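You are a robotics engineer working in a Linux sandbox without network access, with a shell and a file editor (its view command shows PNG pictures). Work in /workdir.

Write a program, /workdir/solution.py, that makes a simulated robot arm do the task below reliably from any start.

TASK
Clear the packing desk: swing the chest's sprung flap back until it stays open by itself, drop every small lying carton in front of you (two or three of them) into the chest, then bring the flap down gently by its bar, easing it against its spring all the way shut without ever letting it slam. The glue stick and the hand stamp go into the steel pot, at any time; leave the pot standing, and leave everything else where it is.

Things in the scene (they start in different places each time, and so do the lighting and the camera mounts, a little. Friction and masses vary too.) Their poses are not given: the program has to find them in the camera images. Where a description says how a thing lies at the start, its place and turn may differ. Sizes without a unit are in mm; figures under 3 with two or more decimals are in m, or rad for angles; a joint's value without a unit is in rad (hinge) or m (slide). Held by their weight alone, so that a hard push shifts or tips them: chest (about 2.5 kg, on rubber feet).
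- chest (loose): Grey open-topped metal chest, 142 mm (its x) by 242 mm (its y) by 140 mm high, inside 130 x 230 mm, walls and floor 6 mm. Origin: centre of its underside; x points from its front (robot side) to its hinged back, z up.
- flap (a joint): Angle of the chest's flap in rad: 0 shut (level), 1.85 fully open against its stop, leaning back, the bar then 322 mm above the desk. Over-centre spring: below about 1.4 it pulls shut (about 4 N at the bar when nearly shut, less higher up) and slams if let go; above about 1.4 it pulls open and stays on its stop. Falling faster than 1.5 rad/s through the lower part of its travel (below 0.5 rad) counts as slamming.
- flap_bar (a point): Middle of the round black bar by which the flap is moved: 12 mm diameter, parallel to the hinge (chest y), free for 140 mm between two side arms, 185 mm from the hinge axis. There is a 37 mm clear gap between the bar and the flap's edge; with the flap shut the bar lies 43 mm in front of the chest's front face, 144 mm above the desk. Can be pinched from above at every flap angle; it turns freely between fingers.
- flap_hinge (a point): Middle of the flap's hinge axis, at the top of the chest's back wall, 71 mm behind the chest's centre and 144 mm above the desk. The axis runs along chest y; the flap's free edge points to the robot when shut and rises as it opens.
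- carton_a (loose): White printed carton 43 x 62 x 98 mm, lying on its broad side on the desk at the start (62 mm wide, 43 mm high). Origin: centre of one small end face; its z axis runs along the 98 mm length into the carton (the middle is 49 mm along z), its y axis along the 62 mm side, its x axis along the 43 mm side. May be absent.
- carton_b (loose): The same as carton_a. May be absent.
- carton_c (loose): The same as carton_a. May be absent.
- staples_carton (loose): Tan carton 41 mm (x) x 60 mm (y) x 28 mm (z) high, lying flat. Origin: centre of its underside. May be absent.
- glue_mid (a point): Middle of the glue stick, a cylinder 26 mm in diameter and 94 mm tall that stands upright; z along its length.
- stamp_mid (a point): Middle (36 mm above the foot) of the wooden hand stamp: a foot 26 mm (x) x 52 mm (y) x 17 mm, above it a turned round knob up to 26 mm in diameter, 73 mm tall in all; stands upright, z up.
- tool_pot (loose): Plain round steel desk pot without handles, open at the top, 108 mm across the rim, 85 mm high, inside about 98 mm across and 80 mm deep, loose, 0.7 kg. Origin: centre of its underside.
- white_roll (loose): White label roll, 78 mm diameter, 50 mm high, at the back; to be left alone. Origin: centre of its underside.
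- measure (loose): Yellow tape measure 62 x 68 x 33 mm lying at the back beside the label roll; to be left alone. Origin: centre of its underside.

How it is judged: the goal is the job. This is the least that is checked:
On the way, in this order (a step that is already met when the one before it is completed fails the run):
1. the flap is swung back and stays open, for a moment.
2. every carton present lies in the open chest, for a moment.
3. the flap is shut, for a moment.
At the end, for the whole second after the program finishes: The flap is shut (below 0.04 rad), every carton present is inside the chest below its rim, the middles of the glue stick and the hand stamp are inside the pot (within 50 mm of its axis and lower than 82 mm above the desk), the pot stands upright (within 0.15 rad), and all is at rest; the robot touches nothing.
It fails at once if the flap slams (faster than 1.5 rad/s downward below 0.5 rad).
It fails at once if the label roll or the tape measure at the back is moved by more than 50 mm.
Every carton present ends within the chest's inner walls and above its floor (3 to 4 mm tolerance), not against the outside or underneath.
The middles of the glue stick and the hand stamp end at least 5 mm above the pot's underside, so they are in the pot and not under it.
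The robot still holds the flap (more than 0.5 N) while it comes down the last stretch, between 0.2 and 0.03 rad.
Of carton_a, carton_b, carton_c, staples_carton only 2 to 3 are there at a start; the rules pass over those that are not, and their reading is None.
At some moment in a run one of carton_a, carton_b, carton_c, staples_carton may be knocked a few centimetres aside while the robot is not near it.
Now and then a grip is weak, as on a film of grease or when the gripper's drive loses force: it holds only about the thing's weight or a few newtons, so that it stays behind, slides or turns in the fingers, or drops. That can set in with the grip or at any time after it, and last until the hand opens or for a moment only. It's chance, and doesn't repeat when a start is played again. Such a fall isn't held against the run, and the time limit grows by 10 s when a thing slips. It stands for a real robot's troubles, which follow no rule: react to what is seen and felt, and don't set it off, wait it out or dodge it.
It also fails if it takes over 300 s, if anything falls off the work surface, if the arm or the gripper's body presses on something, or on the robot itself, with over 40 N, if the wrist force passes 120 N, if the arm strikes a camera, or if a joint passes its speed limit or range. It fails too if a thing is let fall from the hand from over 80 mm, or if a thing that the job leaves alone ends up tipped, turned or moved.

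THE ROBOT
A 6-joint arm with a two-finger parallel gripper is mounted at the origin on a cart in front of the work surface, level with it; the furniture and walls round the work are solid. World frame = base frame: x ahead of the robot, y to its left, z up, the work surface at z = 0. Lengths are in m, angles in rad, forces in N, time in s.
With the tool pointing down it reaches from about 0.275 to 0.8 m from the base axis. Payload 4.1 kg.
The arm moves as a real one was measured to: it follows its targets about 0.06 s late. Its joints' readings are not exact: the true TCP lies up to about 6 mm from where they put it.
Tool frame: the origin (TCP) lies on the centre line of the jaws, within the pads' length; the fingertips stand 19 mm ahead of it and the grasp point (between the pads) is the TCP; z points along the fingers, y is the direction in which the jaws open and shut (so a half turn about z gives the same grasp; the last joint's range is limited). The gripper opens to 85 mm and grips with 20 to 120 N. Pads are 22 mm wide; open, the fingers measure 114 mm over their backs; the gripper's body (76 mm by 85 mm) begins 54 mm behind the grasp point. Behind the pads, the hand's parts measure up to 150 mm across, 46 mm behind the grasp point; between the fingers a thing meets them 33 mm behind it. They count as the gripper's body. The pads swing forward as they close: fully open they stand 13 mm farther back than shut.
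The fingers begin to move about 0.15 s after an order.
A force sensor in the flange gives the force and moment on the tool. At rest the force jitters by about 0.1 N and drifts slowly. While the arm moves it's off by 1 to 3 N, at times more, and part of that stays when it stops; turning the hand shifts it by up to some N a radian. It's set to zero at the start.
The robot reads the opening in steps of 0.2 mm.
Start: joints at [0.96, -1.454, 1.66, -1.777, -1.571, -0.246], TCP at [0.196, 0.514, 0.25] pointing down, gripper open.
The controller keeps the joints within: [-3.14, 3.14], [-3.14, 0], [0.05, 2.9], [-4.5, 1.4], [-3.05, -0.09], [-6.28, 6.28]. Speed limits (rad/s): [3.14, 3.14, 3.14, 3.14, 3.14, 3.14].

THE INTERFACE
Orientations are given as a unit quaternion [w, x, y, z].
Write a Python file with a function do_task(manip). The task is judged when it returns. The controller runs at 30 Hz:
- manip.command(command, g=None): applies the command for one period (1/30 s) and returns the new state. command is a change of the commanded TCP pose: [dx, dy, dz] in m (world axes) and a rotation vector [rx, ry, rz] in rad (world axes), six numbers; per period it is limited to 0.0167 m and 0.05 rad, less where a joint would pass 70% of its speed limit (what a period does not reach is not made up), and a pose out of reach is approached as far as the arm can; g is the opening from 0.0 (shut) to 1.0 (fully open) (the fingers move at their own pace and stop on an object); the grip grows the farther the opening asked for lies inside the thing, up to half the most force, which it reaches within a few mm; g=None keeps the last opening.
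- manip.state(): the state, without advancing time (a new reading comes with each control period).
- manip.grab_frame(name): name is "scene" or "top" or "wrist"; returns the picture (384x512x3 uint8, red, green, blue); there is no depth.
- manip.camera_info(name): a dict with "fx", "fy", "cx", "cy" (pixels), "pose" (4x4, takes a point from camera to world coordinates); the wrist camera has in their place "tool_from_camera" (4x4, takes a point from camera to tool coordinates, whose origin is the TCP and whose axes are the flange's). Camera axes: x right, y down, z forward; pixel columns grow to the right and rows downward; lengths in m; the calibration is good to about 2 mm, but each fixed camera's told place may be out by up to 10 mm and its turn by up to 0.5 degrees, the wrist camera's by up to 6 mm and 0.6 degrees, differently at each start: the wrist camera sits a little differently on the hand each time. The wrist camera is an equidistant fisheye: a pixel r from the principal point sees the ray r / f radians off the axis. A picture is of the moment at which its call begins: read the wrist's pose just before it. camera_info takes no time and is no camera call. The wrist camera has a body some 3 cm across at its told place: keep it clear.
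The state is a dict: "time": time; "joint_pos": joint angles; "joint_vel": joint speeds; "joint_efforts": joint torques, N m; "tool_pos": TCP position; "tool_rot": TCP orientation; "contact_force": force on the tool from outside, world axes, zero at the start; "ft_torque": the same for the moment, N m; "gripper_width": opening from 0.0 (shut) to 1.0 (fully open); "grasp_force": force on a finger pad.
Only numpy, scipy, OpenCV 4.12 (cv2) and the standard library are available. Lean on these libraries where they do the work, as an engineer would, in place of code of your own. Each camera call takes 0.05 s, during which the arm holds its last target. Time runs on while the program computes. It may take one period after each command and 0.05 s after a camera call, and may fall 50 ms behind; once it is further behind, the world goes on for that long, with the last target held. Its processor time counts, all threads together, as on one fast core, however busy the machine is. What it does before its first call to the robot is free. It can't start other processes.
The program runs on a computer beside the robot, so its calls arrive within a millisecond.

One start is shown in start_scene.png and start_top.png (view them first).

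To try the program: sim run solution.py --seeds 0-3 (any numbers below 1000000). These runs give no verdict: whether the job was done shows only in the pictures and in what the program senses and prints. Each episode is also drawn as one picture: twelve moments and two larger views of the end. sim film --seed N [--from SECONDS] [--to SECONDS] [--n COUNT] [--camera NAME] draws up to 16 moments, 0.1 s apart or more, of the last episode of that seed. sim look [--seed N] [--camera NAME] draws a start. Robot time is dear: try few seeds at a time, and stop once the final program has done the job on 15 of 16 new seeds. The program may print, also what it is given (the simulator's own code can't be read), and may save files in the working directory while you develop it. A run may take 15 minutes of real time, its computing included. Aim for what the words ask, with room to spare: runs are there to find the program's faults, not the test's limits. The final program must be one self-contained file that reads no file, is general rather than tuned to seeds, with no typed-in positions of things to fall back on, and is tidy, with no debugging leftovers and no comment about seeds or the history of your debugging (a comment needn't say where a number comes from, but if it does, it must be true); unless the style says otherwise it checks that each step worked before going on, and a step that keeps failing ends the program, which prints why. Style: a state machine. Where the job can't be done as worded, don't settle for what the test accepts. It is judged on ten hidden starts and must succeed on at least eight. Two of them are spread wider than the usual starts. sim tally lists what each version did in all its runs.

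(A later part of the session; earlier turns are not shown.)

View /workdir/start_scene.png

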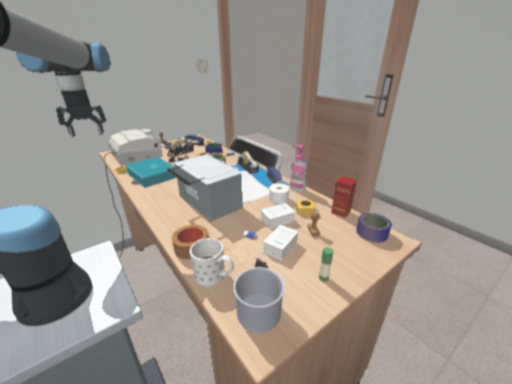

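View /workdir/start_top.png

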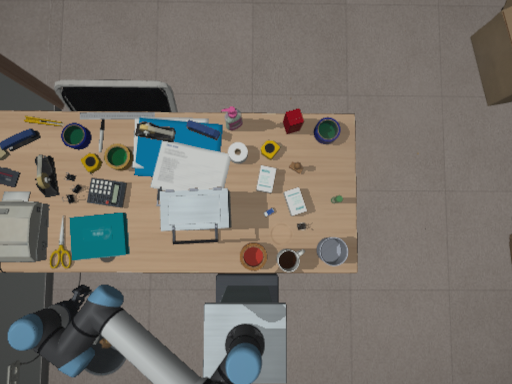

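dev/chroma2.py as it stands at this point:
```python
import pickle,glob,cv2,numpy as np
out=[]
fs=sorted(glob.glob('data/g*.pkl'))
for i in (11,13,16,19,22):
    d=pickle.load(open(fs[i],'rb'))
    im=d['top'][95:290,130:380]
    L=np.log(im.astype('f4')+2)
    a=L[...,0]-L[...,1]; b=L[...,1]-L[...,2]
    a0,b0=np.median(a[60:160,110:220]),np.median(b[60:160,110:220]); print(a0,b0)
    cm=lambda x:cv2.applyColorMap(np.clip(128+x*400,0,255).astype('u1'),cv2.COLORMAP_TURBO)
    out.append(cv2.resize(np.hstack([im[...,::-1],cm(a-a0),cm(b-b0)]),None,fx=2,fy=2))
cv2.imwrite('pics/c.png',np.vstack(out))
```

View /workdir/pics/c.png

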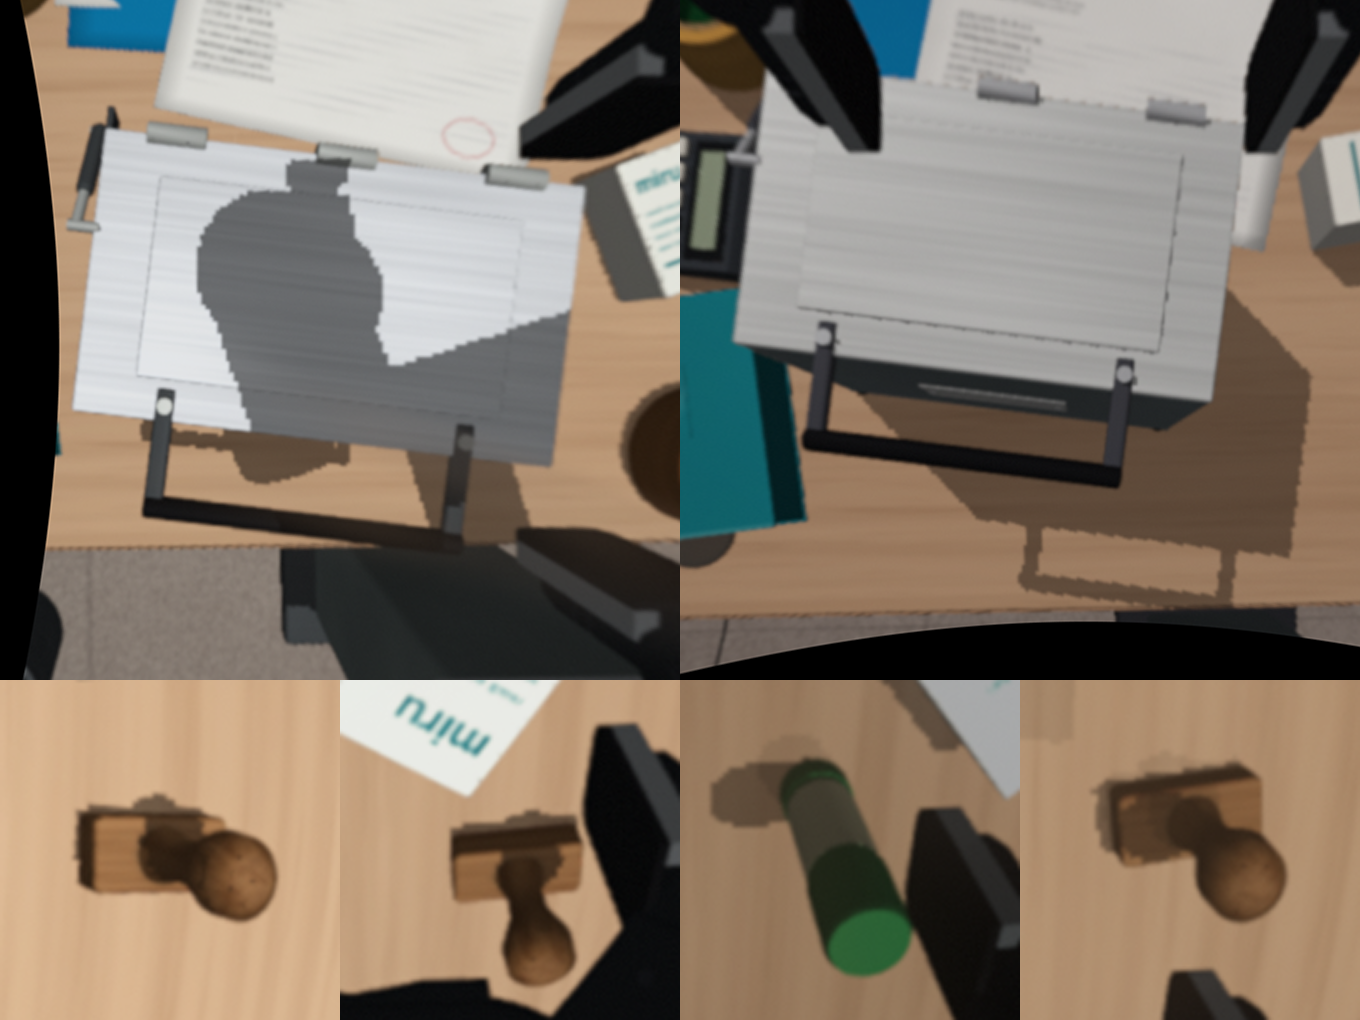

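```bash
cd /workdir; cat > dev/part1.py <<'E'
"""Clear the packing desk: open the chest, put the things away, ease the flap shut.

Things are told from the desk by their chromaticity, which shadows do not change, and
are located by fitting the outlines of their known shapes: roughly in the top camera,
then exactly in the wrist camera.  The job itself is the state machine in class Job.
Lengths are in m, angles in rad, forces in N.
"""
import itertools
from dataclasses import dataclass

import cv2
import numpy as np
from scipy.optimize import least_squares
from scipy.spatial.transform import Rotation

RATE = 30.0
UP = np.array([0.0, 0.0, 1.0])

# ----------------------------------------------------------------------------- shapes

CHEST_HALF = np.array([0.071, 0.121])
CHEST_FLOOR, CHEST_RIM = 0.006, 0.140
HINGE = np.array([0.071, 0.0, 0.144])
BAR_ARM, BAR_DIAMETER, FLAP_OPEN = 0.185, 0.012, 1.85
POT_RADIUS, POT_INSIDE, POT_FLOOR, POT_RIM = 0.054, 0.049, 0.005, 0.085
MAX_OPENING = 0.085


def turn_z(yaw):
    c, s = np.cos(yaw), np.sin(yaw)
    return np.array([[c, -s, 0.0], [s, c, 0.0], [0.0, 0.0, 1.0]])


def to_world(pose, points):
    """Takes points from the frame of a pose (x, y, z, yaw) to the world."""
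    return np.asarray(points) @ turn_z(pose[3]).T + pose[:3]


def to_local(pose, points):
    return (np.asarray(points) - pose[:3]) @ turn_z(pose[3])


def matrix(position, rotation):
    result = np.eye(4)
    result[:3, :3], result[:3, 3] = rotation.as_matrix(), position
    return result


def ramp(value, zero, one):
    return np.clip((value - zero) / (one - zero), 0.0, 1.0)


def block(length, width, height, at=(0.0, 0.0, 0.0)):
    """Corners of a box whose underside is centred on `at`."""
    corners = itertools.product((-length / 2, length / 2), (-width / 2, width / 2), (0, height))
    return np.array(list(corners)) + at


def lathe(*profile):
    """Points of a convex body turned about z, from (height, radius) pairs."""
    angles = np.linspace(0, 2 * np.pi, 32, endpoint=False)
    return np.array([(r * np.cos(a), r * np.sin(a), z) for z, r in profile for a in angles])


def bar_position(angle):
    """Middle of the flap's bar in the chest's frame."""
    return HINGE + BAR_ARM * np.array([-np.cos(angle), 0.0, np.sin(angle)])


@dataclass
class Shape:
    """One way a thing can rest on the desk, as convex parts, and how it is then gripped."""
    parts: list
    period: float = np.pi    # turn after which it looks the same; 0 if it is round
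    grip: tuple = (0.0, 0.0, 0.0)
    width: float = 0.0       # between the jaws
    fallen: bool = False     # lies with its top towards +x and has to be stood up
    hang: float = 0.0        # how far it reaches below the grip when it is put away

    @property
    def size(self):
        return np.ptp(np.vstack(self.parts), axis=0)


def box_shapes(*sides):
    small, middle, large = sorted(sides)
    shapes = []
    for length, width, height in ((large, middle, small), (large, small, middle), (middle, small, large)):
        hang = max(height - 0.014, 0.025)
        shapes.append(Shape([block(length, width, height)], np.pi, (0, 0, hang), width, hang=hang))
    return shapes


def upright_shape(parts, period, hang):
    return Shape(parts, period, (0, 0, hang), 0.026, hang=hang)


def fallen_shape(parts, period, hang):
    middle = np.vstack(parts)[:, 2].max() / 2
    parts = [np.c_[p[:, 2] - middle, p[:, 1], 0.013 - p[:, 0]] for p in parts]
    return Shape(parts, period, (hang - middle, 0, 0.013), 0.026, True, hang)


GLUE = [lathe((0, 0.013), (0.094, 0.013))]
STAMP = [block(0.026, 0.052, 0.017), lathe((0.017, 0.008), (0.045, 0.006)),
         lathe((0.042, 0.006), (0.055, 0.012), (0.061, 0.013), (0.068, 0.011), (0.073, 0.004))]
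SHAPES = {
    "white carton": box_shapes(0.043, 0.062, 0.098),
    "tan carton": box_shapes(0.041, 0.060, 0.028),
    "glue stick": [upright_shape(GLUE, 0, 0.076), fallen_shape(GLUE, np.pi, 0.070)],
    "stamp": [upright_shape(STAMP, np.pi, 0.057), fallen_shape(STAMP, 2 * np.pi, 0.060)],
    "pot": [Shape([lathe((0, POT_RADIUS - 0.002), (POT_RIM, POT_RADIUS))], 0)],
}
COLOUR = {"white carton": "grey", "tan carton": "tan", "glue stick": "glue", "stamp": "wood", "pot": "grey"}
CARTONS = ("white carton", "tan carton")
POT_THINGS = ("glue stick", "stamp")

CHEST_BODY = [block(*2 * CHEST_HALF, 0.146)]
HANDLE = [lathe((-0.080, 0.006), (0.080, 0.006))[:, [0, 2, 1]] + bar_position(0),
          block(0.060, 0.009, 0.006, (-0.084, 0.075, 0.143)),
          block(0.060, 0.009, 0.006, (-0.084, -0.075, 0.143))]


def fingertip_reach(opening):
    """How far the fingertips stand ahead of the TCP."""
    return 0.019 - 0.013 * (opening / MAX_OPENING) ** 3


def hand_points(opening):
    """Points on the leading faces of the hand, in the tool frame: (fingertips, the rest)."""
    back, knuckle = opening / 2 + 0.0145, 0.064 + 0.011 * opening / MAX_OPENING
    tips = [(x, side * y, fingertip_reach(opening)) for side in (-1, 1)
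            for x in np.linspace(-0.011, 0.011, 5) for y in np.linspace(opening / 2, back, 4)]
    rest = [(x, side * y, z) for side in (-1, 1) for x in (-0.015, 0, 0.015)
            for y, z in np.linspace((back, -0.015), (knuckle, -0.040), 4)]
    rest += [(x, y, -0.054) for x in (-0.038, 0.038) for y in (-0.043, -0.02, 0, 0.02, 0.043)]
    rest += [(x, y, -0.104) for x in (0.065, 0.082, 0.102) for y in (-0.02, 0, 0.02)]
    return np.array(tips), np.array(rest)


# ----------------------------------------------------------------------------- pictures

class Grid:
    """A level raster over a rectangle of the world; rows run along x, columns along y."""

    def __init__(self, low, high, step):
        self.low, self.step = np.array(low[:2], float), step
        self.shape = tuple(np.ceil((np.array(high[:2]) - self.low) / step).astype(int))

    def points(self, z=0.0):
        xy = np.moveaxis(np.indices(self.shape), 0, -1) * self.step + self.low
        return np.dstack([xy, np.full(self.shape, z)])

    def lookup(self, raster, points):
        cells = np.rint((points[..., :2] - self.low) / self.step).astype(int)
        cells = np.clip(cells, 0, np.array(self.shape) - 1)
        return raster[cells[..., 0], cells[..., 1]]


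def sample(image, pixels):
    """Bilinear lookup of an (n, m, 2) array of pixels; zero outside the image."""
    return cv2.remap(image, pixels.astype(np.float32), None, cv2.INTER_LINEAR)


def colour_maps(image):
    """How much each pixel has of each colour, from its chromaticity relative to the desk's."""
    logs = np.log(image.astype(np.float32) + 2)
    a, b = logs[..., 0] - logs[..., 1], logs[..., 1] - logs[..., 2]
    desk = (abs(a - 0.22) < 0.09) & (abs(b - 0.26) < 0.11)
    a0, b0 = (np.median(a[desk]), np.median(b[desk])) if desk.sum() > 2000 else (0.21, 0.25)
    a, b = a - a0, b - b0
    maps = {
        "grey": ramp(b, -0.06, -0.15) * ramp(b, -0.55, -0.45) * ramp(a, 0.0, -0.05),
        "print": ramp(a + a0, -0.05, -0.12) * ramp(abs(b + b0), 0.2, 0.12),
        "tan": ramp(a, -0.04, -0.085) * ramp(a, -0.26, -0.2) * ramp(b, -0.06, -0.02) * ramp(b, 0.2, 0.14),
        "wood": ramp(a, 0.025, 0.075) * ramp(b, 0.02, 0.08) * ramp(np.maximum(a, b), 0.45, 0.35),
        "green": ramp(a, -0.22, -0.32) * ramp(b, -0.06, 0.0),
        "glue": ramp(a, -0.09, -0.17) * ramp(b, -0.13, -0.07),
        "thing": ramp(np.hypot(a, b), 0.07, 0.12),
        "dark": -logs.mean(axis=2),
    }
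    return {name: values.astype(np.float32) for name, values in maps.items()}


class View:
    """A pinhole picture, the pose it was taken from, and the pixels that show the scene."""

    def __init__(self, image, focal, centre, pose, valid=None):
        self.focal, self.centre, self.pose = np.array(focal), np.array(centre), pose
        self.valid = np.ones(image.shape[:2], np.float32) if valid is None else valid
        self.maps = {name: values * self.valid for name, values in colour_maps(image).items()}

    def project(self, points):
        local = (points - self.pose[:3, 3]) @ self.pose[:3, :3]
        return local[..., :2] / np.maximum(local[..., 2:], 0.01) * self.focal + self.centre

    def pixels_per_m(self, point):
        return self.focal[0] / ((point - self.pose[:3, 3]) @ self.pose[:3, 2])

    def plane(self, colour, grid, z):
        return sample(self.maps[colour], self.project(grid.points(z)))

    def silhouette(self, parts, pose):
        mask = np.zeros(self.valid.shape, np.uint8)
        for part in parts:
            pixels = np.rint(self.project(to_world(pose, part)) * 16).astype(np.int32)
            cv2.fillConvexPoly(mask, cv2.convexHull(pixels), 1, shift=4)
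        return mask


def disc(radius):
    return cv2.getStructuringElement(cv2.MORPH_ELLIPSE, (2 * int(radius) + 1,) * 2)


def top_view(image, info):
    return View(image, (info["fx"], info["fy"]), (info["cx"], info["cy"]), np.array(info["pose"]))


class WristCamera:
    """Turns fisheye shots, (tool pose, image) with the hand open, into pinhole views."""
    SIZE = (720, 540)

    def __init__(self, info):
        self.mount = np.array(info["tool_from_camera"])
        self.focal = np.array([info["fx"], info["fy"]])
        self.centre = np.array(self.SIZE) / 2
        self.fisheye = np.array([[info["fx"], 0, info["cx"]], [0, info["fy"], info["cy"]], [0, 0, 1.0]])
        pinhole = self.fisheye.copy()
        pinhole[:2, 2] = self.centre
        self.maps = cv2.fisheye.initUndistortRectifyMap(
            self.fisheye, np.zeros(4), np.eye(3), pinhole, self.SIZE, cv2.CV_32FC1)
        self.clear = np.full((384, 512), 255, np.uint8)
        self.clear[352:] = 0
        self.mask_fingers()
        self.valid = cv2.erode((cv2.remap(self.clear, *self.maps, cv2.INTER_LINEAR) == 255)
                               .astype(np.float32), disc(1))

    def mask_fingers(self):
        for side in (-1, 1):
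            finger = block(0.032, 0.026, 0.045, (0, side * 0.050, -0.035))
            linkage = block(0.046, 0.050, 0.035, (0, side * 0.053, -0.054))
            for part in (finger, linkage):
                local = (part - self.mount[:3, 3]) @ self.mount[:3, :3]
                pixels = cv2.fisheye.distortPoints((local[:, :2] / local[:, 2:])[None], self.fisheye, np.zeros(4))
                cv2.fillConvexPoly(self.clear, cv2.convexHull(pixels[0].astype(np.int32)), 0)

    def view(self, shot):
        tool, image = shot
        return View(cv2.remap(image, *self.maps, cv2.INTER_LINEAR), self.focal, self.centre,
                    tool @ self.mount, self.valid)

    def matched_rays(self, shots):
        """Tool poses and camera rays of the features shared by pairs of shots."""
        sift, features, matches = cv2.SIFT_create(700, contrastThreshold=0.02), [], []
        for tool, image in shots:
            points, codes = sift.detectAndCompute(cv2.cvtColor(image, cv2.COLOR_RGB2GRAY), self.clear)
            if len(points) > 2:
                pixels = cv2.KeyPoint_convert(points)[None].astype(float)
                rays = cv2.fisheye.undistortPoints(pixels, self.fisheye, np.zeros(4))[0]
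                features.append((tool, np.c_[rays, np.ones(len(rays))], codes))
        for (tool_a, rays_a, codes_a), (tool_b, rays_b, codes_b) in itertools.combinations(features, 2):
            for best, second in cv2.BFMatcher().knnMatch(codes_a, codes_b, k=2):
                if best.distance < 0.75 * second.distance:
                    matches.append(((tool_a, tool_b), (rays_a[best.queryIdx], rays_b[best.trainIdx])))
        return np.array([m[0] for m in matches]), np.array([m[1] for m in matches])

    def calibrate(self, shots):
        """Corrects the mount so that the rays to shared features meet; returns how many do."""
        tools, rays = self.matched_rays(shots)
        if not len(tools):
            return 0

        def mount(change):
            return matrix(change[:3], Rotation.identity()) @ self.mount @ matrix(0, Rotation.from_rotvec(change[3:]))

        def gaps(change):
            cameras = tools @ mount(change)
            directions = np.einsum("nvij,nvj->nvi", cameras[..., :3, :3], rays)
            normals = np.cross(directions[:, 0], directions[:, 1])
            baselines = cameras[:, 1, :3, 3] - cameras[:, 0, :3, 3]
            return (baselines * normals).sum(axis=1) / (np.linalg.norm(normals, axis=1) + 1e-9)

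        change = np.zeros(6)
        prior = np.repeat([0.2, 0.12], 3)
        for scale in (0.004, 0.001):
            change = least_squares(lambda c: np.r_[gaps(c), prior * c], change,
                                   loss="cauchy", f_scale=scale, x_scale=0.005).x
        agreeing = int((abs(gaps(change)) < 0.001).sum())
        if agreeing >= 25:
            self.mount = mount(change)
        return agreeing


# ----------------------------------------------------------------------------- locating things

def outline(view, parts, pose):
    """Model points along the visible outline, and their outward normals in the picture."""
    points, normals = [], []
    for part in parts:
        pixels = view.project(to_world(pose, part))
        hull = cv2.convexHull(pixels.astype(np.float32), returnPoints=False).ravel()
        hull = np.r_[hull, hull[0]]
        edges = np.diff(pixels[hull], axis=0)
        lengths = np.linalg.norm(edges, axis=1)
        along = np.r_[0, np.cumsum(lengths)]
        marks = (np.arange(60) + 0.5) / 60 * along[-1]
        points.append(np.column_stack([np.interp(marks, along, axis) for axis in part[hull].T]))
        index = np.searchsorted(along, marks) - 1
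        normals.append(edges[index, ::-1] * (1, -1) / lengths[index, None])
    points, normals = np.vstack(points), np.vstack(normals)
    outside = (view.project(to_world(pose, points)) + 2.5 * normals)[None]
    seen = (sample(view.valid, outside)[0] > 0.99) & (sample(view.silhouette(parts, pose), outside)[0] == 0)
    return points[seen], normals[seen]


def edge_targets(view, colour, parts, pose, reach):
    """For each outline point: where along its normal the colour ends, and how clearly."""
    points, normals = outline(view, parts, pose)
    if not len(points):
        return None
    offsets = np.arange(-reach - 2, reach + 2.1, 0.5)
    pixels = view.project(to_world(pose, points))
    probes = pixels[:, None] + offsets[:, None] * normals[:, None]
    profile = sample(view.maps[colour], probes)
    valid = sample(view.valid, probes) > 0.99
    steps = (profile[:, :-8] + profile[:, 2:-6] - profile[:, 6:-2] - profile[:, 8:]) / 2
    steps = np.clip(steps * (valid[:, :-8] & valid[:, 8:]), 0, None)
    offsets = offsets[4:-4]
    best = np.argmax(steps * (1 - 0.3 * (offsets / reach) ** 2), axis=1)
    near = steps * (abs(offsets - offsets[best, None]) <= 2)
    shift = (near * offsets).sum(axis=1) / (near.sum(axis=1) + 1e-6)
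    weights = ramp(steps[np.arange(len(best)), best], 0.2, 0.7)
    return points, normals * weights[:, None], pixels + shift[:, None] * normals


def fit_outline(views, model, pose, reaches=(7, 4, 3)):
    """Refines a pose (x, y, z, yaw) of a model, a list of (colour, parts), in all the views."""
    for reach in reaches:
        found = [(view, edge_targets(view, colour, parts, pose, reach))
                 for view in views for colour, parts in model]
        found = [(view, *targets) for view, targets in found if targets is not None]

        def errors(p, start=pose):
            misses = [((view.project(to_world(p, points)) - pixels) * normals).sum(axis=1)
                      for view, points, normals, pixels in found]
            return np.concatenate(misses + [(p - start) * (30, 30, 0, 3), [p[2] * 300]])

        pose = least_squares(errors, pose, loss="cauchy", f_scale=reach / 4, max_nfev=8,
                             x_scale=(0.001, 0.001, 0.001, 0.02)).x
        pose[2] = np.clip(pose[2], -0.012, 0.012)
    return pose


def support(view, colour, parts, pose):
    """1 if the colour fills the silhouette and ends all along its outline, less if not."""
    points, normals = outline(view, parts, pose)
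    inside = view.silhouette(parts, pose) * view.valid > 0
    if len(points) < 15 or not inside.any():
        return 0.0
    pixels = view.project(to_world(pose, points))[:, None]
    across = sample(view.maps[colour], pixels + np.array([[-2.0], [2.0]]) * normals[:, None])
    core = cv2.erode(inside.astype(np.uint8), disc(1)) > 0
    filled = view.maps[colour][core if core.any() else inside].mean()
    return float((across[:, 0] - across[:, 1]).mean() - 2 * (1 - filled))


@dataclass
class Sighting:
    kind: str
    shape: Shape
    pose: np.ndarray
    score: float


def match_silhouette(view, colour, shape, xy, reach):
    """The pose within `reach` of xy at which the shape's silhouette best covers the colour."""
    middle = np.r_[xy, shape.size[2] / 2]
    scale = view.pixels_per_m(middle)
    half, slack = int(scale * (np.linalg.norm(shape.size) / 2 + 0.015)), int(scale * reach) + 1
    centre = tuple(np.rint(view.project(middle)).tolist())
    window = cv2.getRectSubPix(view.maps[colour], (2 * (half + slack) + 1,) * 2, centre)
    best = (-np.inf, None, None)
    for yaw in np.arange(0, shape.period or 0.1, np.pi / 12):
        mask = view.silhouette(shape.parts, np.r_[xy, 0, yaw]).astype(np.float32)
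        mask = cv2.getRectSubPix(mask, (2 * half + 1,) * 2, centre)
        rim = cv2.dilate(mask, disc(max(2, 0.008 * scale))) - mask
        kernel = 2 * mask / (mask.sum() + 1e-6) - rim / (rim.sum() + 1e-6)
        _, score, _, corner = cv2.minMaxLoc(cv2.matchTemplate(window, kernel, cv2.TM_CCORR))
        best = max(best, (score, yaw, np.array(corner) - slack), key=lambda match: match[0])
    jacobian = (view.project(middle + 0.001 * np.eye(3)[:2]) - view.project(middle)).T / 0.001
    return np.r_[xy + np.linalg.lstsq(jacobian, best[2], rcond=None)[0], 0, best[1]]


def assess(views, kind, shape, pose):
    score = np.mean([support(view, COLOUR[kind], shape.parts, pose) for view in views])
    if kind == "white carton":   # its print tells it from paper where the outline cannot
        inside = views[0].silhouette(shape.parts, pose) > 0
        if inside.any() and 0.02 < views[0].maps["print"][inside].mean() < 0.5:
            score += 0.3
    return Sighting(kind, shape, pose, score)


def locate(views, kind, xy, reach=0.035):
    """The resting shape and pose near xy that explain the views best."""
    sightings = []
    for shape in SHAPES[kind]:
        pose = match_silhouette(views[0], COLOUR[kind], shape, xy, reach)
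        pose = fit_outline(views, [(COLOUR[kind], shape.parts)], pose, (7, 4, 3) if len(views) > 1 else (3, 2))
        sightings.append(assess(views, kind, shape, pose))
    return max(sightings, key=lambda sighting: sighting.score)


REACHABLE = Grid((0.20, -0.65), (0.90, 0.65), 0.003)


def level_kernel(parts, yaw, half):
    """The footprint of some parts as a square raster of REACHABLE's step."""
    kernel = np.zeros((2 * half + 1,) * 2, np.float32)
    for part in parts:
        cells = (part @ turn_z(yaw).T)[:, 1::-1] / REACHABLE.step + half
        cv2.fillConvexPoly(kernel, cv2.convexHull(np.rint(cells * 16).astype(np.int32)), 1, shift=4)
    return kernel


def peaks(scores, floor, count):
    """Places of the highest local maxima of a raster over REACHABLE."""
    scores, places = scores.copy(), []
    while len(places) < count and scores.max() > floor:
        cell = np.unravel_index(scores.argmax(), scores.shape)
        places.append(REACHABLE.low + np.array(cell) * REACHABLE.step)
        cv2.circle(scores, (int(cell[1]), int(cell[0])), 13, floor, -1)
    return places


def likely_places(view, kind, allowed):
    """Places in the top view where a patch of the thing's colour and size stands out."""
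    if kind in POT_THINGS:
        colour, z = ("green", 0.07) if kind == "glue stick" else ("wood", 0.03)
        patch = view.plane(colour, REACHABLE, z)
        scores = cv2.blur(patch, (5, 5)) - 2 * cv2.blur(patch, (31, 31))
        return peaks(scores * allowed, 0.2, 4)
    scores = np.zeros(REACHABLE.shape, np.float32)
    for shape in SHAPES[kind]:
        patch = view.plane(COLOUR[kind], REACHABLE, shape.size[2])
        for yaw in np.arange(0, shape.period or 0.1, np.pi / 10):
            mask = level_kernel(shape.parts, yaw, 26)
            core, rim = cv2.erode(mask, disc(1)), cv2.dilate(mask, disc(5)) - cv2.dilate(mask, disc(1))
            scores = np.maximum(scores, cv2.filter2D(patch, -1, 2 * core / core.sum() - rim / rim.sum()) - 1)
    if kind == "white carton":
        scores += 0.3 * (cv2.blur(view.plane("print", REACHABLE, 0.043), (25, 25)) > 0.02)
    return peaks(scores * allowed, 0.35, 8)


def scan(view, kind, allowed):
    """Sightings of one kind of thing in the top view, best first."""
    found = sorted((locate([view], kind, xy, 0.02) for xy in likely_places(view, kind, allowed)),
                   key=lambda sighting: -sighting.score)
    distinct = []
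    for sighting in found:
        if all(np.linalg.norm(sighting.pose[:2] - other.pose[:2]) > 0.04 for other in distinct):
            distinct.append(sighting)
    return distinct


def spot_chest(view):
    """Rough pose of the shut chest in the top view, by its grey flap and dark handle, and a score."""
    grey, dark = (view.plane(colour, REACHABLE, HINGE[2]) for colour in ("grey", "dark"))
    lines = np.minimum(cv2.morphologyEx(dark, cv2.MORPH_TOPHAT, disc(4)), 0.7) / 0.7
    surround = [block(0.075, 0.27, 0.0, (-0.105, 0, 0))]
    best = (-np.inf, None)
    for yaw in np.arange(-0.8, 0.81, 0.04):
        flap, handle, front = (level_kernel(parts, yaw, 68) for parts in (CHEST_BODY, HANDLE, surround))
        front = front * (1 - cv2.dilate(np.maximum(flap, handle), disc(1)))
        flap, handle, front = (kernel / kernel.sum() for kernel in (flap, handle, front))
        scores = cv2.filter2D(grey, -1, flap + handle - front) + cv2.filter2D(lines, -1, handle - flap) - 1
        cell = np.unravel_index(scores.argmax(), scores.shape)
        if scores[cell] > best[0]:
            best = (scores[cell], np.r_[REACHABLE.low + np.array(cell) * REACHABLE.step, 0, yaw])
    return best[1], best[0]


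def fit_chest(views, pose):
    """Exact pose of the shut chest in wrist views, and how well the handle shows there."""
    view, middle = views[0], to_world(pose, bar_position(0))
    grid = Grid(middle - 0.15, middle + 0.15, REACHABLE.step)
    lines = cv2.morphologyEx(view.plane("dark", grid, HINGE[2]), cv2.MORPH_TOPHAT, disc(4))
    lines = np.minimum(lines, 0.7) * view.plane("thing", grid, HINGE[2])
    handle = level_kernel([part - bar_position(0) for part in HANDLE], pose[3], 40)
    scores = cv2.filter2D(lines, -1, handle)
    near = np.linalg.norm(grid.points()[..., :2] - middle[:2], axis=2) < 0.035
    cell = np.unravel_index((scores * near).argmax(), scores.shape)
    pose = pose + np.r_[grid.points()[cell][:2] - middle[:2], 0, 0]
    pose = fit_outline(views, [("dark", HANDLE), ("grey", CHEST_BODY)], pose, (9, 6, 4, 3))
    contrasts = []
    for view in views:
        points, normals = outline(view, HANDLE, pose)
        if len(points):
            pixels = view.project(to_world(pose, points))[:, None]
            across = sample(view.maps["dark"], pixels + np.array([[-2.0], [2.0]]) * normals[:, None])
            contrasts.append((across[:, 0] - across[:, 1] > 0.15).mean())
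    return pose, np.mean(contrasts or [0])
E
cat > dev/t1.py <<'E'
import sys;sys.path.insert(0,'dev')
from part1 import *
import pickle,glob,time
np.set_printoptions(precision=3,suppress=True,linewidth=170)
for i,f in enumerate(sorted(glob.glob('data/g*.pkl'))):
    d=pickle.load(open(f,'rb'));t=time.time();v=top_view(d['top'],d['top_info'])
    ch,sc=spot_chest(v);L=to_local(ch,REACHABLE.points())
    allowed=(L[...,1]<-0.125).astype('f4')
    print(i,'chest',ch,round(sc,2),round(time.time()-t,2))
    for k in SHAPES:
        t=time.time();r=scan(v,k,allowed)
        print('    ',k,round(time.time()-t,1),[ '%d (%.2f %.2f) %.2f'%([id(x) for x in SHAPES[k]].index(id(s.shape)),s.pose[0],s.pose[1],s.score) for s in r])
E
python3 dev/t1.py
```

```text
0 chest [ 0.464  0.286  0.    -0.16 ] 1.22 0.38
     white carton 0.4 ['0 (0.58 -0.24) 1.29', '0 (0.72 -0.10) 1.28', '0 (0.60 0.12) 0.51', '1 (0.69 0.09) 0.49', '0 (0.42 -0.32) 0.43', '1 (0.94 -0.01) 0.28']
     tan carton 0.2 ['0 (0.51 -0.11) 0.96']
     glue stick 0.1 ['0 (0.65 -0.20) 1.00', '0 (0.82 -0.34) 0.56', '0 (0.84 -0.30) 0.48']
     stamp 0.1 ['0 (0.51 -0.39) 0.92', '0 (0.32 -0.07) 0.21', '0 (0.36 0.01) 0.18', '0 (0.36 -0.07) 0.11']
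     pot 0.0 ['0 (0.41 -0.33) 0.99', '0 (0.60 0.14) 0.37', '0 (0.58 -0.24) -0.33', '0 (0.71 -0.09) -0.38']
1 chest [0.446 0.316 0.    0.12 ] 1.35 0.37
     white carton 0.4 ['0 (0.45 0.10) 1.29', '0 (0.76 0.08) 0.49', '0 (0.36 -0.35) 0.42', '1 (0.68 0.10) 0.40', '1 (0.92 -0.25) 0.33', '1 (0.92 0.17) 0.32', '1 (0.92 -0.10) 0.31']
     tan carton 0.1 ['0 (0.67 -0.05) 0.93']
     glue stick 0.1 ['0 (0.48 -0.38) 0.97', '0 (0.81 -0.32) 0.38', '0 (0.83 -0.29) 0.35']
     stamp 0.1 ['0 (0.64 -0.18) 0.84', '0 (0.35 0.02) 0.21', '0 (0.35 -0.05) 0.11']
     pot 0.0 ['0 (0.34 -0.35) 0.84', '0 (0.59 0.15) 0.36']
2 chest [ 0.461  0.292  0.    -0.12 ] 1.25 0.33
     white carton 0.3 ['0 (0.70 -0.10) 1.29', '0 (0.58 -0.05) 1.29', '2 (0.72 0.10) 0.74', '0 (0.24 0.04) 0.60', '1 (0.25 0.08) 0.34', '1 (0.25 -0.07) 0.33']
     tan carton 0.1 ['0 (0.49 0.03) 0.98']
     glue stick 0.0 ['0 (0.67 -0.22) 1.00', '0 (0.82 -0.33) 0.55', '0 (0.85 -0.30) 0.43']
     stamp 0.1 ['0 (0.55 -0.30) 0.88', '0 (0.36 -0.07) 0.19', '0 (0.31 0.00) 0.10']
     pot 0.0 ['0 (0.42 -0.30) 0.99', '0 (0.61 0.14) 0.36', '0 (0.70 0.12) 0.30', '0 (0.58 -0.05) -0.17', '0 (0.69 -0.10) -0.22']
3 chest [0.458 0.286 0.    0.04 ] 1.19 0.36
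     white carton 0.3 ['0 (0.70 -0.11) 1.29', '0 (0.57 -0.14) 1.27', '1 (0.69 0.08) 0.46', '1 (0.93 -0.12) 0.31', '1 (0.93 0.15) 0.28', '1 (0.93 -0.01) 0.28']
     tan carton 0.1 []
     glue stick 0.1 ['0 (0.61 -0.35) 1.00', '0 (0.84 -0.31) 0.51', '0 (0.82 -0.34) 0.50']
     stamp 0.1 ['0 (0.57 -0.41) 0.92', '0 (0.32 -0.08) 0.25', '0 (0.31 -0.00) 0.09', '0 (0.36 -0.08) 0.07']
     pot 0.0 ['0 (0.45 -0.29) 0.99', '0 (0.60 0.13) 0.36', '0 (0.69 -0.11) -0.27']
4 chest [ 0.512  0.307  0.    -0.04 ] 1.1 0.37
     white carton 0.3 ['0 (0.47 0.09) 1.29', '0 (0.60 -0.03) 1.29', '1 (0.72 0.11) 0.64', '1 (0.93 -0.27) 0.38', '1 (0.93 0.15) 0.35', '2 (0.92 0.01) 0.33', '1 (0.93 -0.11) 0.33']
     tan carton 0.1 []
     glue stick 0.1 ['0 (0.62 -0.25) 1.00', '0 (0.84 -0.30) 0.50', '0 (0.81 -0.33) 0.44']
     stamp 0.1 ['0 (0.56 -0.31) 0.84', '0 (0.32 -0.07) 0.31', '0 (0.35 0.01) 0.26']
     pot 0.0 ['0 (0.47 -0.22) 0.99', '0 (0.60 0.14) 0.33', '0 (0.46 0.08) -0.16', '0 (0.60 -0.04) -0.23']
5 chest [ 0.485  0.232  0.    -0.12 ] 1.35 0.33
     white carton 0.3 ['0 (0.52 -0.00) 1.29', '1 (0.24 0.03) 0.63', '0 (0.75 0.07) 0.61', '1 (0.92 -0.27) 0.37', '1 (0.92 -0.01) 0.32', '1 (0.92 -0.34) 0.32', '1 (0.92 -0.08) 0.31']
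     tan carton 0.1 ['1 (0.69 -0.11) 0.97']
     glue stick 0.1 ['0 (0.56 -0.34) 0.98', '0 (0.80 -0.33) 0.56', '0 (0.83 -0.30) 0.37']
     stamp 0.1 ['0 (0.62 -0.25) 0.94', '0 (0.32 -0.07) 0.18', '0 (0.35 0.01) 0.03']
     pot 0.0 ['0 (0.36 -0.33) 0.97']
6 chest [ 0.491  0.238  0.    -0.04 ] 1.26 0.38
     white carton 0.4 ['0 (0.69 -0.13) 1.29', '0 (0.54 -0.23) 1.28', '1 (0.93 -0.27) 0.35', '1 (0.93 -0.01) 0.32', '1 (0.93 -0.11) 0.31']
     tan carton 0.1 []
     glue stick 0.1 ['0 (0.63 -0.31) 0.81', '0 (0.82 -0.34) 0.57', '0 (0.84 -0.30) 0.49']
     stamp 0.1 ['0 (0.55 -0.40) 0.19', '0 (0.36 -0.07) 0.10', '0 (0.32 -0.07) 0.08', '1 (0.29 -0.04) -0.08']
     pot 0.0 ['0 (0.39 -0.36) 0.99', '0 (0.55 -0.23) -0.25', '0 (0.69 -0.13) -0.31']
7 chest [ 0.425  0.286  0.    -0.08 ] 1.05 0.37
     white carton 0.4 ['0 (0.50 -0.12) 1.29', '0 (0.66 -0.24) 1.29', '1 (0.25 0.01) 0.64', '1 (0.25 -0.07) 0.62', '1 (0.93 -0.01) 0.30']
     tan carton 0.1 []
     glue stick 0.1 ['0 (0.55 -0.40) 0.98', '0 (0.82 -0.33) 0.57', '0 (0.85 -0.30) 0.46']
     stamp 0.1 ['0 (0.60 -0.15) 0.88', '0 (0.36 0.01) 0.21', '0 (0.32 -0.07) 0.17']
     pot 0.0 ['0 (0.39 -0.32) 0.92', '0 (0.60 0.14) 0.35', '0 (0.50 -0.12) -0.17', '0 (0.66 -0.23) -0.26']
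8 chest [0.527 0.16  0.    0.08 ] 1.17 0.37
     white carton 0.4 ['0 (0.49 -0.11) 1.30', '0 (0.70 -0.12) 1.29', '2 (0.74 -0.00) 0.56', '1 (0.46 -0.30) 0.39', '2 (0.94 0.02) 0.27']
     tan carton 0.1 ['0 (0.58 -0.02) 0.96']
     glue stick 0.1 ['0 (0.65 -0.19) 1.00', '0 (0.85 -0.30) 0.51', '0 (0.82 -0.33) 0.45']
     stamp 0.1 ['0 (0.60 -0.34) 0.86', '0 (0.33 -0.07) 0.23', '0 (0.33 0.02) 0.21', '0 (0.39 -0.03) 0.18']
     pot 0.0 ['0 (0.47 -0.30) 0.99', '0 (0.49 -0.11) -0.15', '0 (0.70 -0.11) -0.31']
9 chest [0.506 0.271 0.    0.12 ] 1.35 0.34
     white carton 0.3 ['0 (0.48 -0.10) 1.30', '0 (0.64 0.03) 1.03', '2 (0.71 0.09) 0.73', '1 (0.93 -0.27) 0.38', '1 (0.93 0.15) 0.35', '1 (0.93 -0.12) 0.34', '1 (0.93 -0.01) 0.33']
     tan carton 0.1 ['1 (0.59 -0.09) 0.87']
     glue stick 0.0 ['0 (0.59 -0.41) 0.92', '0 (0.81 -0.34) 0.62', '0 (0.84 -0.31) 0.36']
     stamp 0.1 ['0 (0.63 -0.20) 0.90', '0 (0.35 -0.08) 0.23', '0 (0.32 0.01) 0.21']
     pot 0.0 ['0 (0.42 -0.31) 0.99']
10 chest [ 0.503  0.283  0.    -0.12 ] 1.17 0.33
     white carton 0.3 ['0 (0.61 -0.04) 1.28', '1 (0.68 0.10) 0.48', '1 (0.93 -0.26) 0.28', '1 (0.93 -0.00) 0.27', '1 (0.93 -0.10) 0.26']
     tan carton 0.1 ['0 (0.47 0.01) 0.96']
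     glue stick 0.1 ['0 (0.56 -0.35) 0.97', '0 (0.84 -0.30) 0.51', '0 (0.81 -0.33) 0.49']
     stamp 0.1 ['0 (0.49 -0.40) 0.70', '0 (0.32 -0.07) 0.12', '0 (0.38 -0.01) 0.04']
     pot 0.0 ['0 (0.43 -0.28) 1.00']
11 chest [ 0.482  0.289  0.    -0.12 ] 1.12 0.35
     white carton 0.3 ['0 (0.57 0.02) 1.28', '0 (0.52 -0.26) 1.28', '2 (0.69 0.09) 0.73', '1 (0.92 -0.27) 0.33', '1 (0.92 -0.11) 0.31', '0 (0.93 -0.01) 0.28']
     tan carton 0.1 ['0 (0.65 -0.26) 0.94']
     glue stick 0.1 ['0 (0.69 -0.15) 1.00', '0 (0.80 -0.33) 0.60', '0 (0.83 -0.30) 0.46']
     stamp 0.1 ['0 (0.61 -0.19) 0.87', '0 (0.35 -0.07) 0.25', '0 (0.33 0.01) 0.24', '0 (0.28 -0.04) 0.05']
     pot 0.0 ['0 (0.38 -0.31) 1.00', '0 (0.52 -0.26) -0.25']
12 chest [ 0.506  0.214  0.    -0.12 ] 1.37 0.36
     white carton 0.4 ['0 (0.47 -0.01) 1.29', '0 (0.56 -0.10) 1.29', '1 (0.93 -0.26) 0.37', '1 (0.93 -0.10) 0.34', '1 (0.93 -0.36) 0.32', '1 (0.93 0.00) 0.28']
     tan carton 0.1 ['0 (0.65 0.02) 0.92']
     glue stick 0.1 ['0 (0.58 -0.40) 0.97', '0 (0.84 -0.29) 0.48', '0 (0.81 -0.33) 0.44']
     stamp 0.1 ['0 (0.64 -0.26) 0.91', '0 (0.35 -0.06) 0.26', '0 (0.36 0.01) 0.20']
     pot 0.0 ['0 (0.38 -0.37) 0.74']
13 chest [ 0.452  0.265  0.    -0.08 ] 1.24 0.34
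     white carton 0.3 ['0 (0.66 -0.25) 1.28', '0 (0.58 -0.07) 1.26', '1 (0.36 -0.36) 0.72', '0 (0.60 0.13) 0.51', '1 (0.69 0.10) 0.46']
     tan carton 0.1 []
     glue stick 0.0 ['0 (0.69 -0.15) 0.99', '0 (0.85 -0.30) 0.51', '0 (0.82 -0.33) 0.43']
     stamp 0.1 ['0 (0.53 -0.32) 0.67', '0 (0.35 -0.07) 0.20', '0 (0.31 -0.06) 0.13', '1 (0.30 -0.00) -0.05']
     pot 0.0 ['0 (0.36 -0.36) 0.92', '0 (0.65 -0.24) -0.27']
14 chest [0.491 0.325 0.    0.12 ] 1.14 0.29
     white carton 0.3 ['0 (0.64 0.00) 1.29', '1 (0.68 0.10) 0.48', '1 (0.93 -0.26) 0.36', '1 (0.93 -0.09) 0.33', '1 (0.93 0.17) 0.32', '1 (0.93 -0.35) 0.30', '1 (0.93 0.01) 0.30']
     tan carton 0.1 ['0 (0.49 -0.04) 0.97']
     glue stick 0.0 ['0 (0.57 -0.29) 0.99', '0 (0.84 -0.29) 0.54', '0 (0.82 -0.33) 0.35']
     stamp 0.1 ['0 (0.65 -0.28) 0.88', '0 (0.32 -0.06) 0.28', '0 (0.35 0.02) 0.24']
     pot 0.0 ['0 (0.38 -0.36) 0.83', '0 (0.59 0.15) 0.36', '0 (0.64 0.00) -0.31']
15 chest [ 0.449  0.271  0.    -0.12 ] 1.14 0.31
     white carton 0.3 ['0 (0.55 0.01) 1.29', '0 (0.67 -0.11) 1.29', '1 (0.72 0.12) 0.67', '1 (0.93 -0.26) 0.38', '1 (0.93 -0.10) 0.33', '1 (0.93 0.00) 0.31']
     tan carton 0.1 ['0 (0.56 -0.14) 0.96']
     glue stick 0.0 ['0 (0.55 -0.30) 0.63', '0 (0.81 -0.33) 0.53', '0 (0.84 -0.30) 0.43']
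     stamp 0.1 ['0 (0.61 -0.24) 0.58', '0 (0.38 -0.02) 0.10', '0 (0.31 -0.06) -0.07', '0 (0.33 0.02) -0.08']
     pot 0.0 ['0 (0.41 -0.31) 0.97', '0 (0.66 -0.11) -0.29']
16 chest [ 0.485  0.283  0.    -0.04 ] 1.17 0.36
     white carton 0.4 ['0 (0.47 -0.17) 1.29', '1 (0.67 0.10) 0.48', '1 (0.92 0.16) 0.30', '1 (0.92 -0.26) 0.19', '1 (0.92 -0.11) 0.19', '1 (0.92 0.00) 0.18', '1 (0.92 -0.37) 0.16']
     tan carton 0.1 ['0 (0.58 -0.10) 0.95']
     glue stick 0.0 ['0 (0.53 -0.36) 0.86', '0 (0.80 -0.33) 0.58', '0 (0.83 -0.30) 0.52']
     stamp 0.1 ['0 (0.68 -0.18) 0.50', '0 (0.37 -0.01) 0.12', '1 (0.28 -0.03) -0.04']
     pot 0.0 ['0 (0.34 -0.32) 0.98', '0 (0.47 -0.16) -0.20']
17 chest [ 0.443  0.283  0.    -0.04 ] 1.31 0.35
     white carton 0.3 ['0 (0.49 -0.01) 1.30', '0 (0.63 -0.12) 1.29', '0 (0.38 -0.39) 0.79', '0 (0.71 0.11) 0.76', '1 (0.93 -0.28) 0.38', '1 (0.92 -0.01) 0.32']
     tan carton 0.1 ['0 (0.70 -0.06) 0.92']
     glue stick 0.0 ['0 (0.49 -0.32) 1.00', '0 (0.83 -0.31) 0.54', '0 (0.81 -0.34) 0.44']
     stamp 0.1 ['0 (0.62 -0.26) 0.91', '0 (0.30 -0.07) 0.20', '0 (0.33 0.01) 0.18']
     pot 0.0 ['0 (0.38 -0.38) 0.80', '0 (0.59 0.13) 0.37', '0 (0.68 0.11) 0.34', '0 (0.63 -0.11) -0.25']
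18 chest [ 0.473  0.25   0.    -0.12 ] 1.28 0.36
     white carton 0.3 ['0 (0.58 -0.13) 1.29', '2 (0.77 0.06) 0.57', '1 (0.93 -0.26) 0.33', '1 (0.93 -0.10) 0.32', '1 (0.93 -0.03) 0.29', '1 (0.93 -0.32) 0.28']
     tan carton 0.1 ['0 (0.44 -0.09) 0.91']
     glue stick 0.1 ['0 (0.50 -0.34) 1.00', '0 (0.84 -0.29) 0.54', '0 (0.82 -0.33) 0.54']
     stamp 0.1 ['0 (0.70 -0.16) 0.90', '1 (0.30 -0.01) 0.11', '1 (0.38 -0.03) 0.06', '0 (0.31 -0.06) 0.02']
     pot 0.0 ['0 (0.38 -0.30) 0.99']
19 chest [0.437 0.262 0.    0.   ] 1.28 0.35
     white carton 0.3 ['0 (0.58 -0.16) 1.28', '0 (0.45 -0.21) 1.28', '1 (0.68 0.08) 0.47', '1 (0.93 -0.28) 0.25', '1 (0.93 -0.12) 0.24', '1 (0.93 0.14) 0.24', '1 (0.93 -0.02) 0.21']
     tan carton 0.1 ['0 (0.51 -0.03) 0.97']
     glue stick 0.0 ['0 (0.55 -0.34) 0.70', '0 (0.82 -0.35) 0.49', '0 (0.84 -0.31) 0.48']
     stamp 0.1 ['0 (0.67 -0.23) 0.86', '0 (0.37 -0.06) 0.26', '0 (0.32 -0.08) 0.24', '0 (0.33 0.00) 0.23']
     pot 0.0 ['0 (0.36 -0.33) 0.99', '0 (0.59 0.13) 0.36', '0 (0.45 -0.20) -0.20', '0 (0.58 -0.15) -0.23']
20 chest [ 0.452  0.292  0.    -0.12 ] 1.17 0.35
     white carton 0.4 ['0 (0.52 0.02) 1.29', '0 (0.63 -0.14) 1.29', '2 (0.85 -0.06) 0.62', '0 (0.60 0.13) 0.51', '1 (0.69 0.10) 0.47', '0 (0.42 -0.33) 0.40', '2 (0.93 0.03) 0.20']
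     tan carton 0.1 []
     glue stick 0.0 ['0 (0.51 -0.31) 1.00', '0 (0.84 -0.29) 0.56', '0 (0.82 -0.32) 0.51']
     stamp 0.1 ['0 (0.65 -0.25) 0.91', '0 (0.35 -0.06) 0.23', '0 (0.37 0.01) 0.08']
     pot 0.0 ['0 (0.41 -0.35) 0.89', '0 (0.60 0.15) 0.36', '0 (0.62 -0.14) -0.25']
21 chest [ 0.458  0.256  0.    -0.12 ] 1.32 0.32
     white carton 0.3 ['0 (0.54 -0.21) 1.29', '0 (0.66 -0.01) 1.29', '0 (0.50 -0.04) 1.29', '1 (0.70 0.10) 0.48', '1 (0.38 -0.30) 0.40']
     tan carton 0.1 []
     glue stick 0.0 ['0 (0.51 -0.36) 0.97', '0 (0.82 -0.33) 0.61', '0 (0.85 -0.29) 0.52']
     stamp 0.1 ['0 (0.62 -0.32) 0.74', '0 (0.33 -0.06) 0.12', '0 (0.33 0.02) 0.04', '1 (0.38 -0.04) 0.04']
     pot 0.0 ['0 (0.38 -0.30) 1.00', '0 (0.54 -0.21) -0.15', '0 (0.65 -0.01) -0.21']
22 chest [0.497 0.298 0.    0.04 ] 1.17 0.36
     white carton 0.3 ['0 (0.67 -0.23) 1.30', '0 (0.66 -0.04) 1.28', '0 (0.57 -0.13) 1.28', '0 (0.71 0.11) 0.78', '1 (0.93 -0.27) 0.37', '1 (0.93 -0.11) 0.33', '1 (0.93 -0.01) 0.31']
     tan carton 0.1 []
     glue stick 0.0 ['0 (0.64 -0.32) 0.98', '0 (0.84 -0.31) 0.54', '0 (0.81 -0.34) 0.38']
     stamp 0.1 ['0 (0.56 -0.26) 0.89', '0 (0.36 0.00) 0.15', '0 (0.36 -0.07) 0.11']
     pot 0.0 ['0 (0.40 -0.34) 0.99', '0 (0.69 0.11) 0.34', '0 (0.60 0.13) 0.32', '0 (0.58 -0.12) -0.18', '0 (0.65 -0.04) -0.19', '0 (0.66 -0.22) -0.21']
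23 chest [ 0.464  0.235  0.    -0.12 ] 1.36 0.36
     white carton 0.4 ['0 (0.54 -0.05) 1.29', '1 (0.93 -0.28) 0.34', '1 (0.93 -0.01) 0.31', '1 (0.93 -0.12) 0.30', '1 (0.93 -0.38) 0.29']
     tan carton 0.1 ['0 (0.54 0.04) 0.95']
     glue stick 0.0 ['0 (0.50 -0.29) 1.00', '0 (0.81 -0.34) 0.53', '0 (0.84 -0.31) 0.43']
     stamp 0.1 ['0 (0.64 -0.33) 0.85', '0 (0.38 -0.03) 0.35', '0 (0.32 -0.07) 0.25', '0 (0.33 0.01) 0.24']
     pot 0.0 ['0 (0.39 -0.36) 0.99', '0 (0.54 -0.05) -0.16']
```

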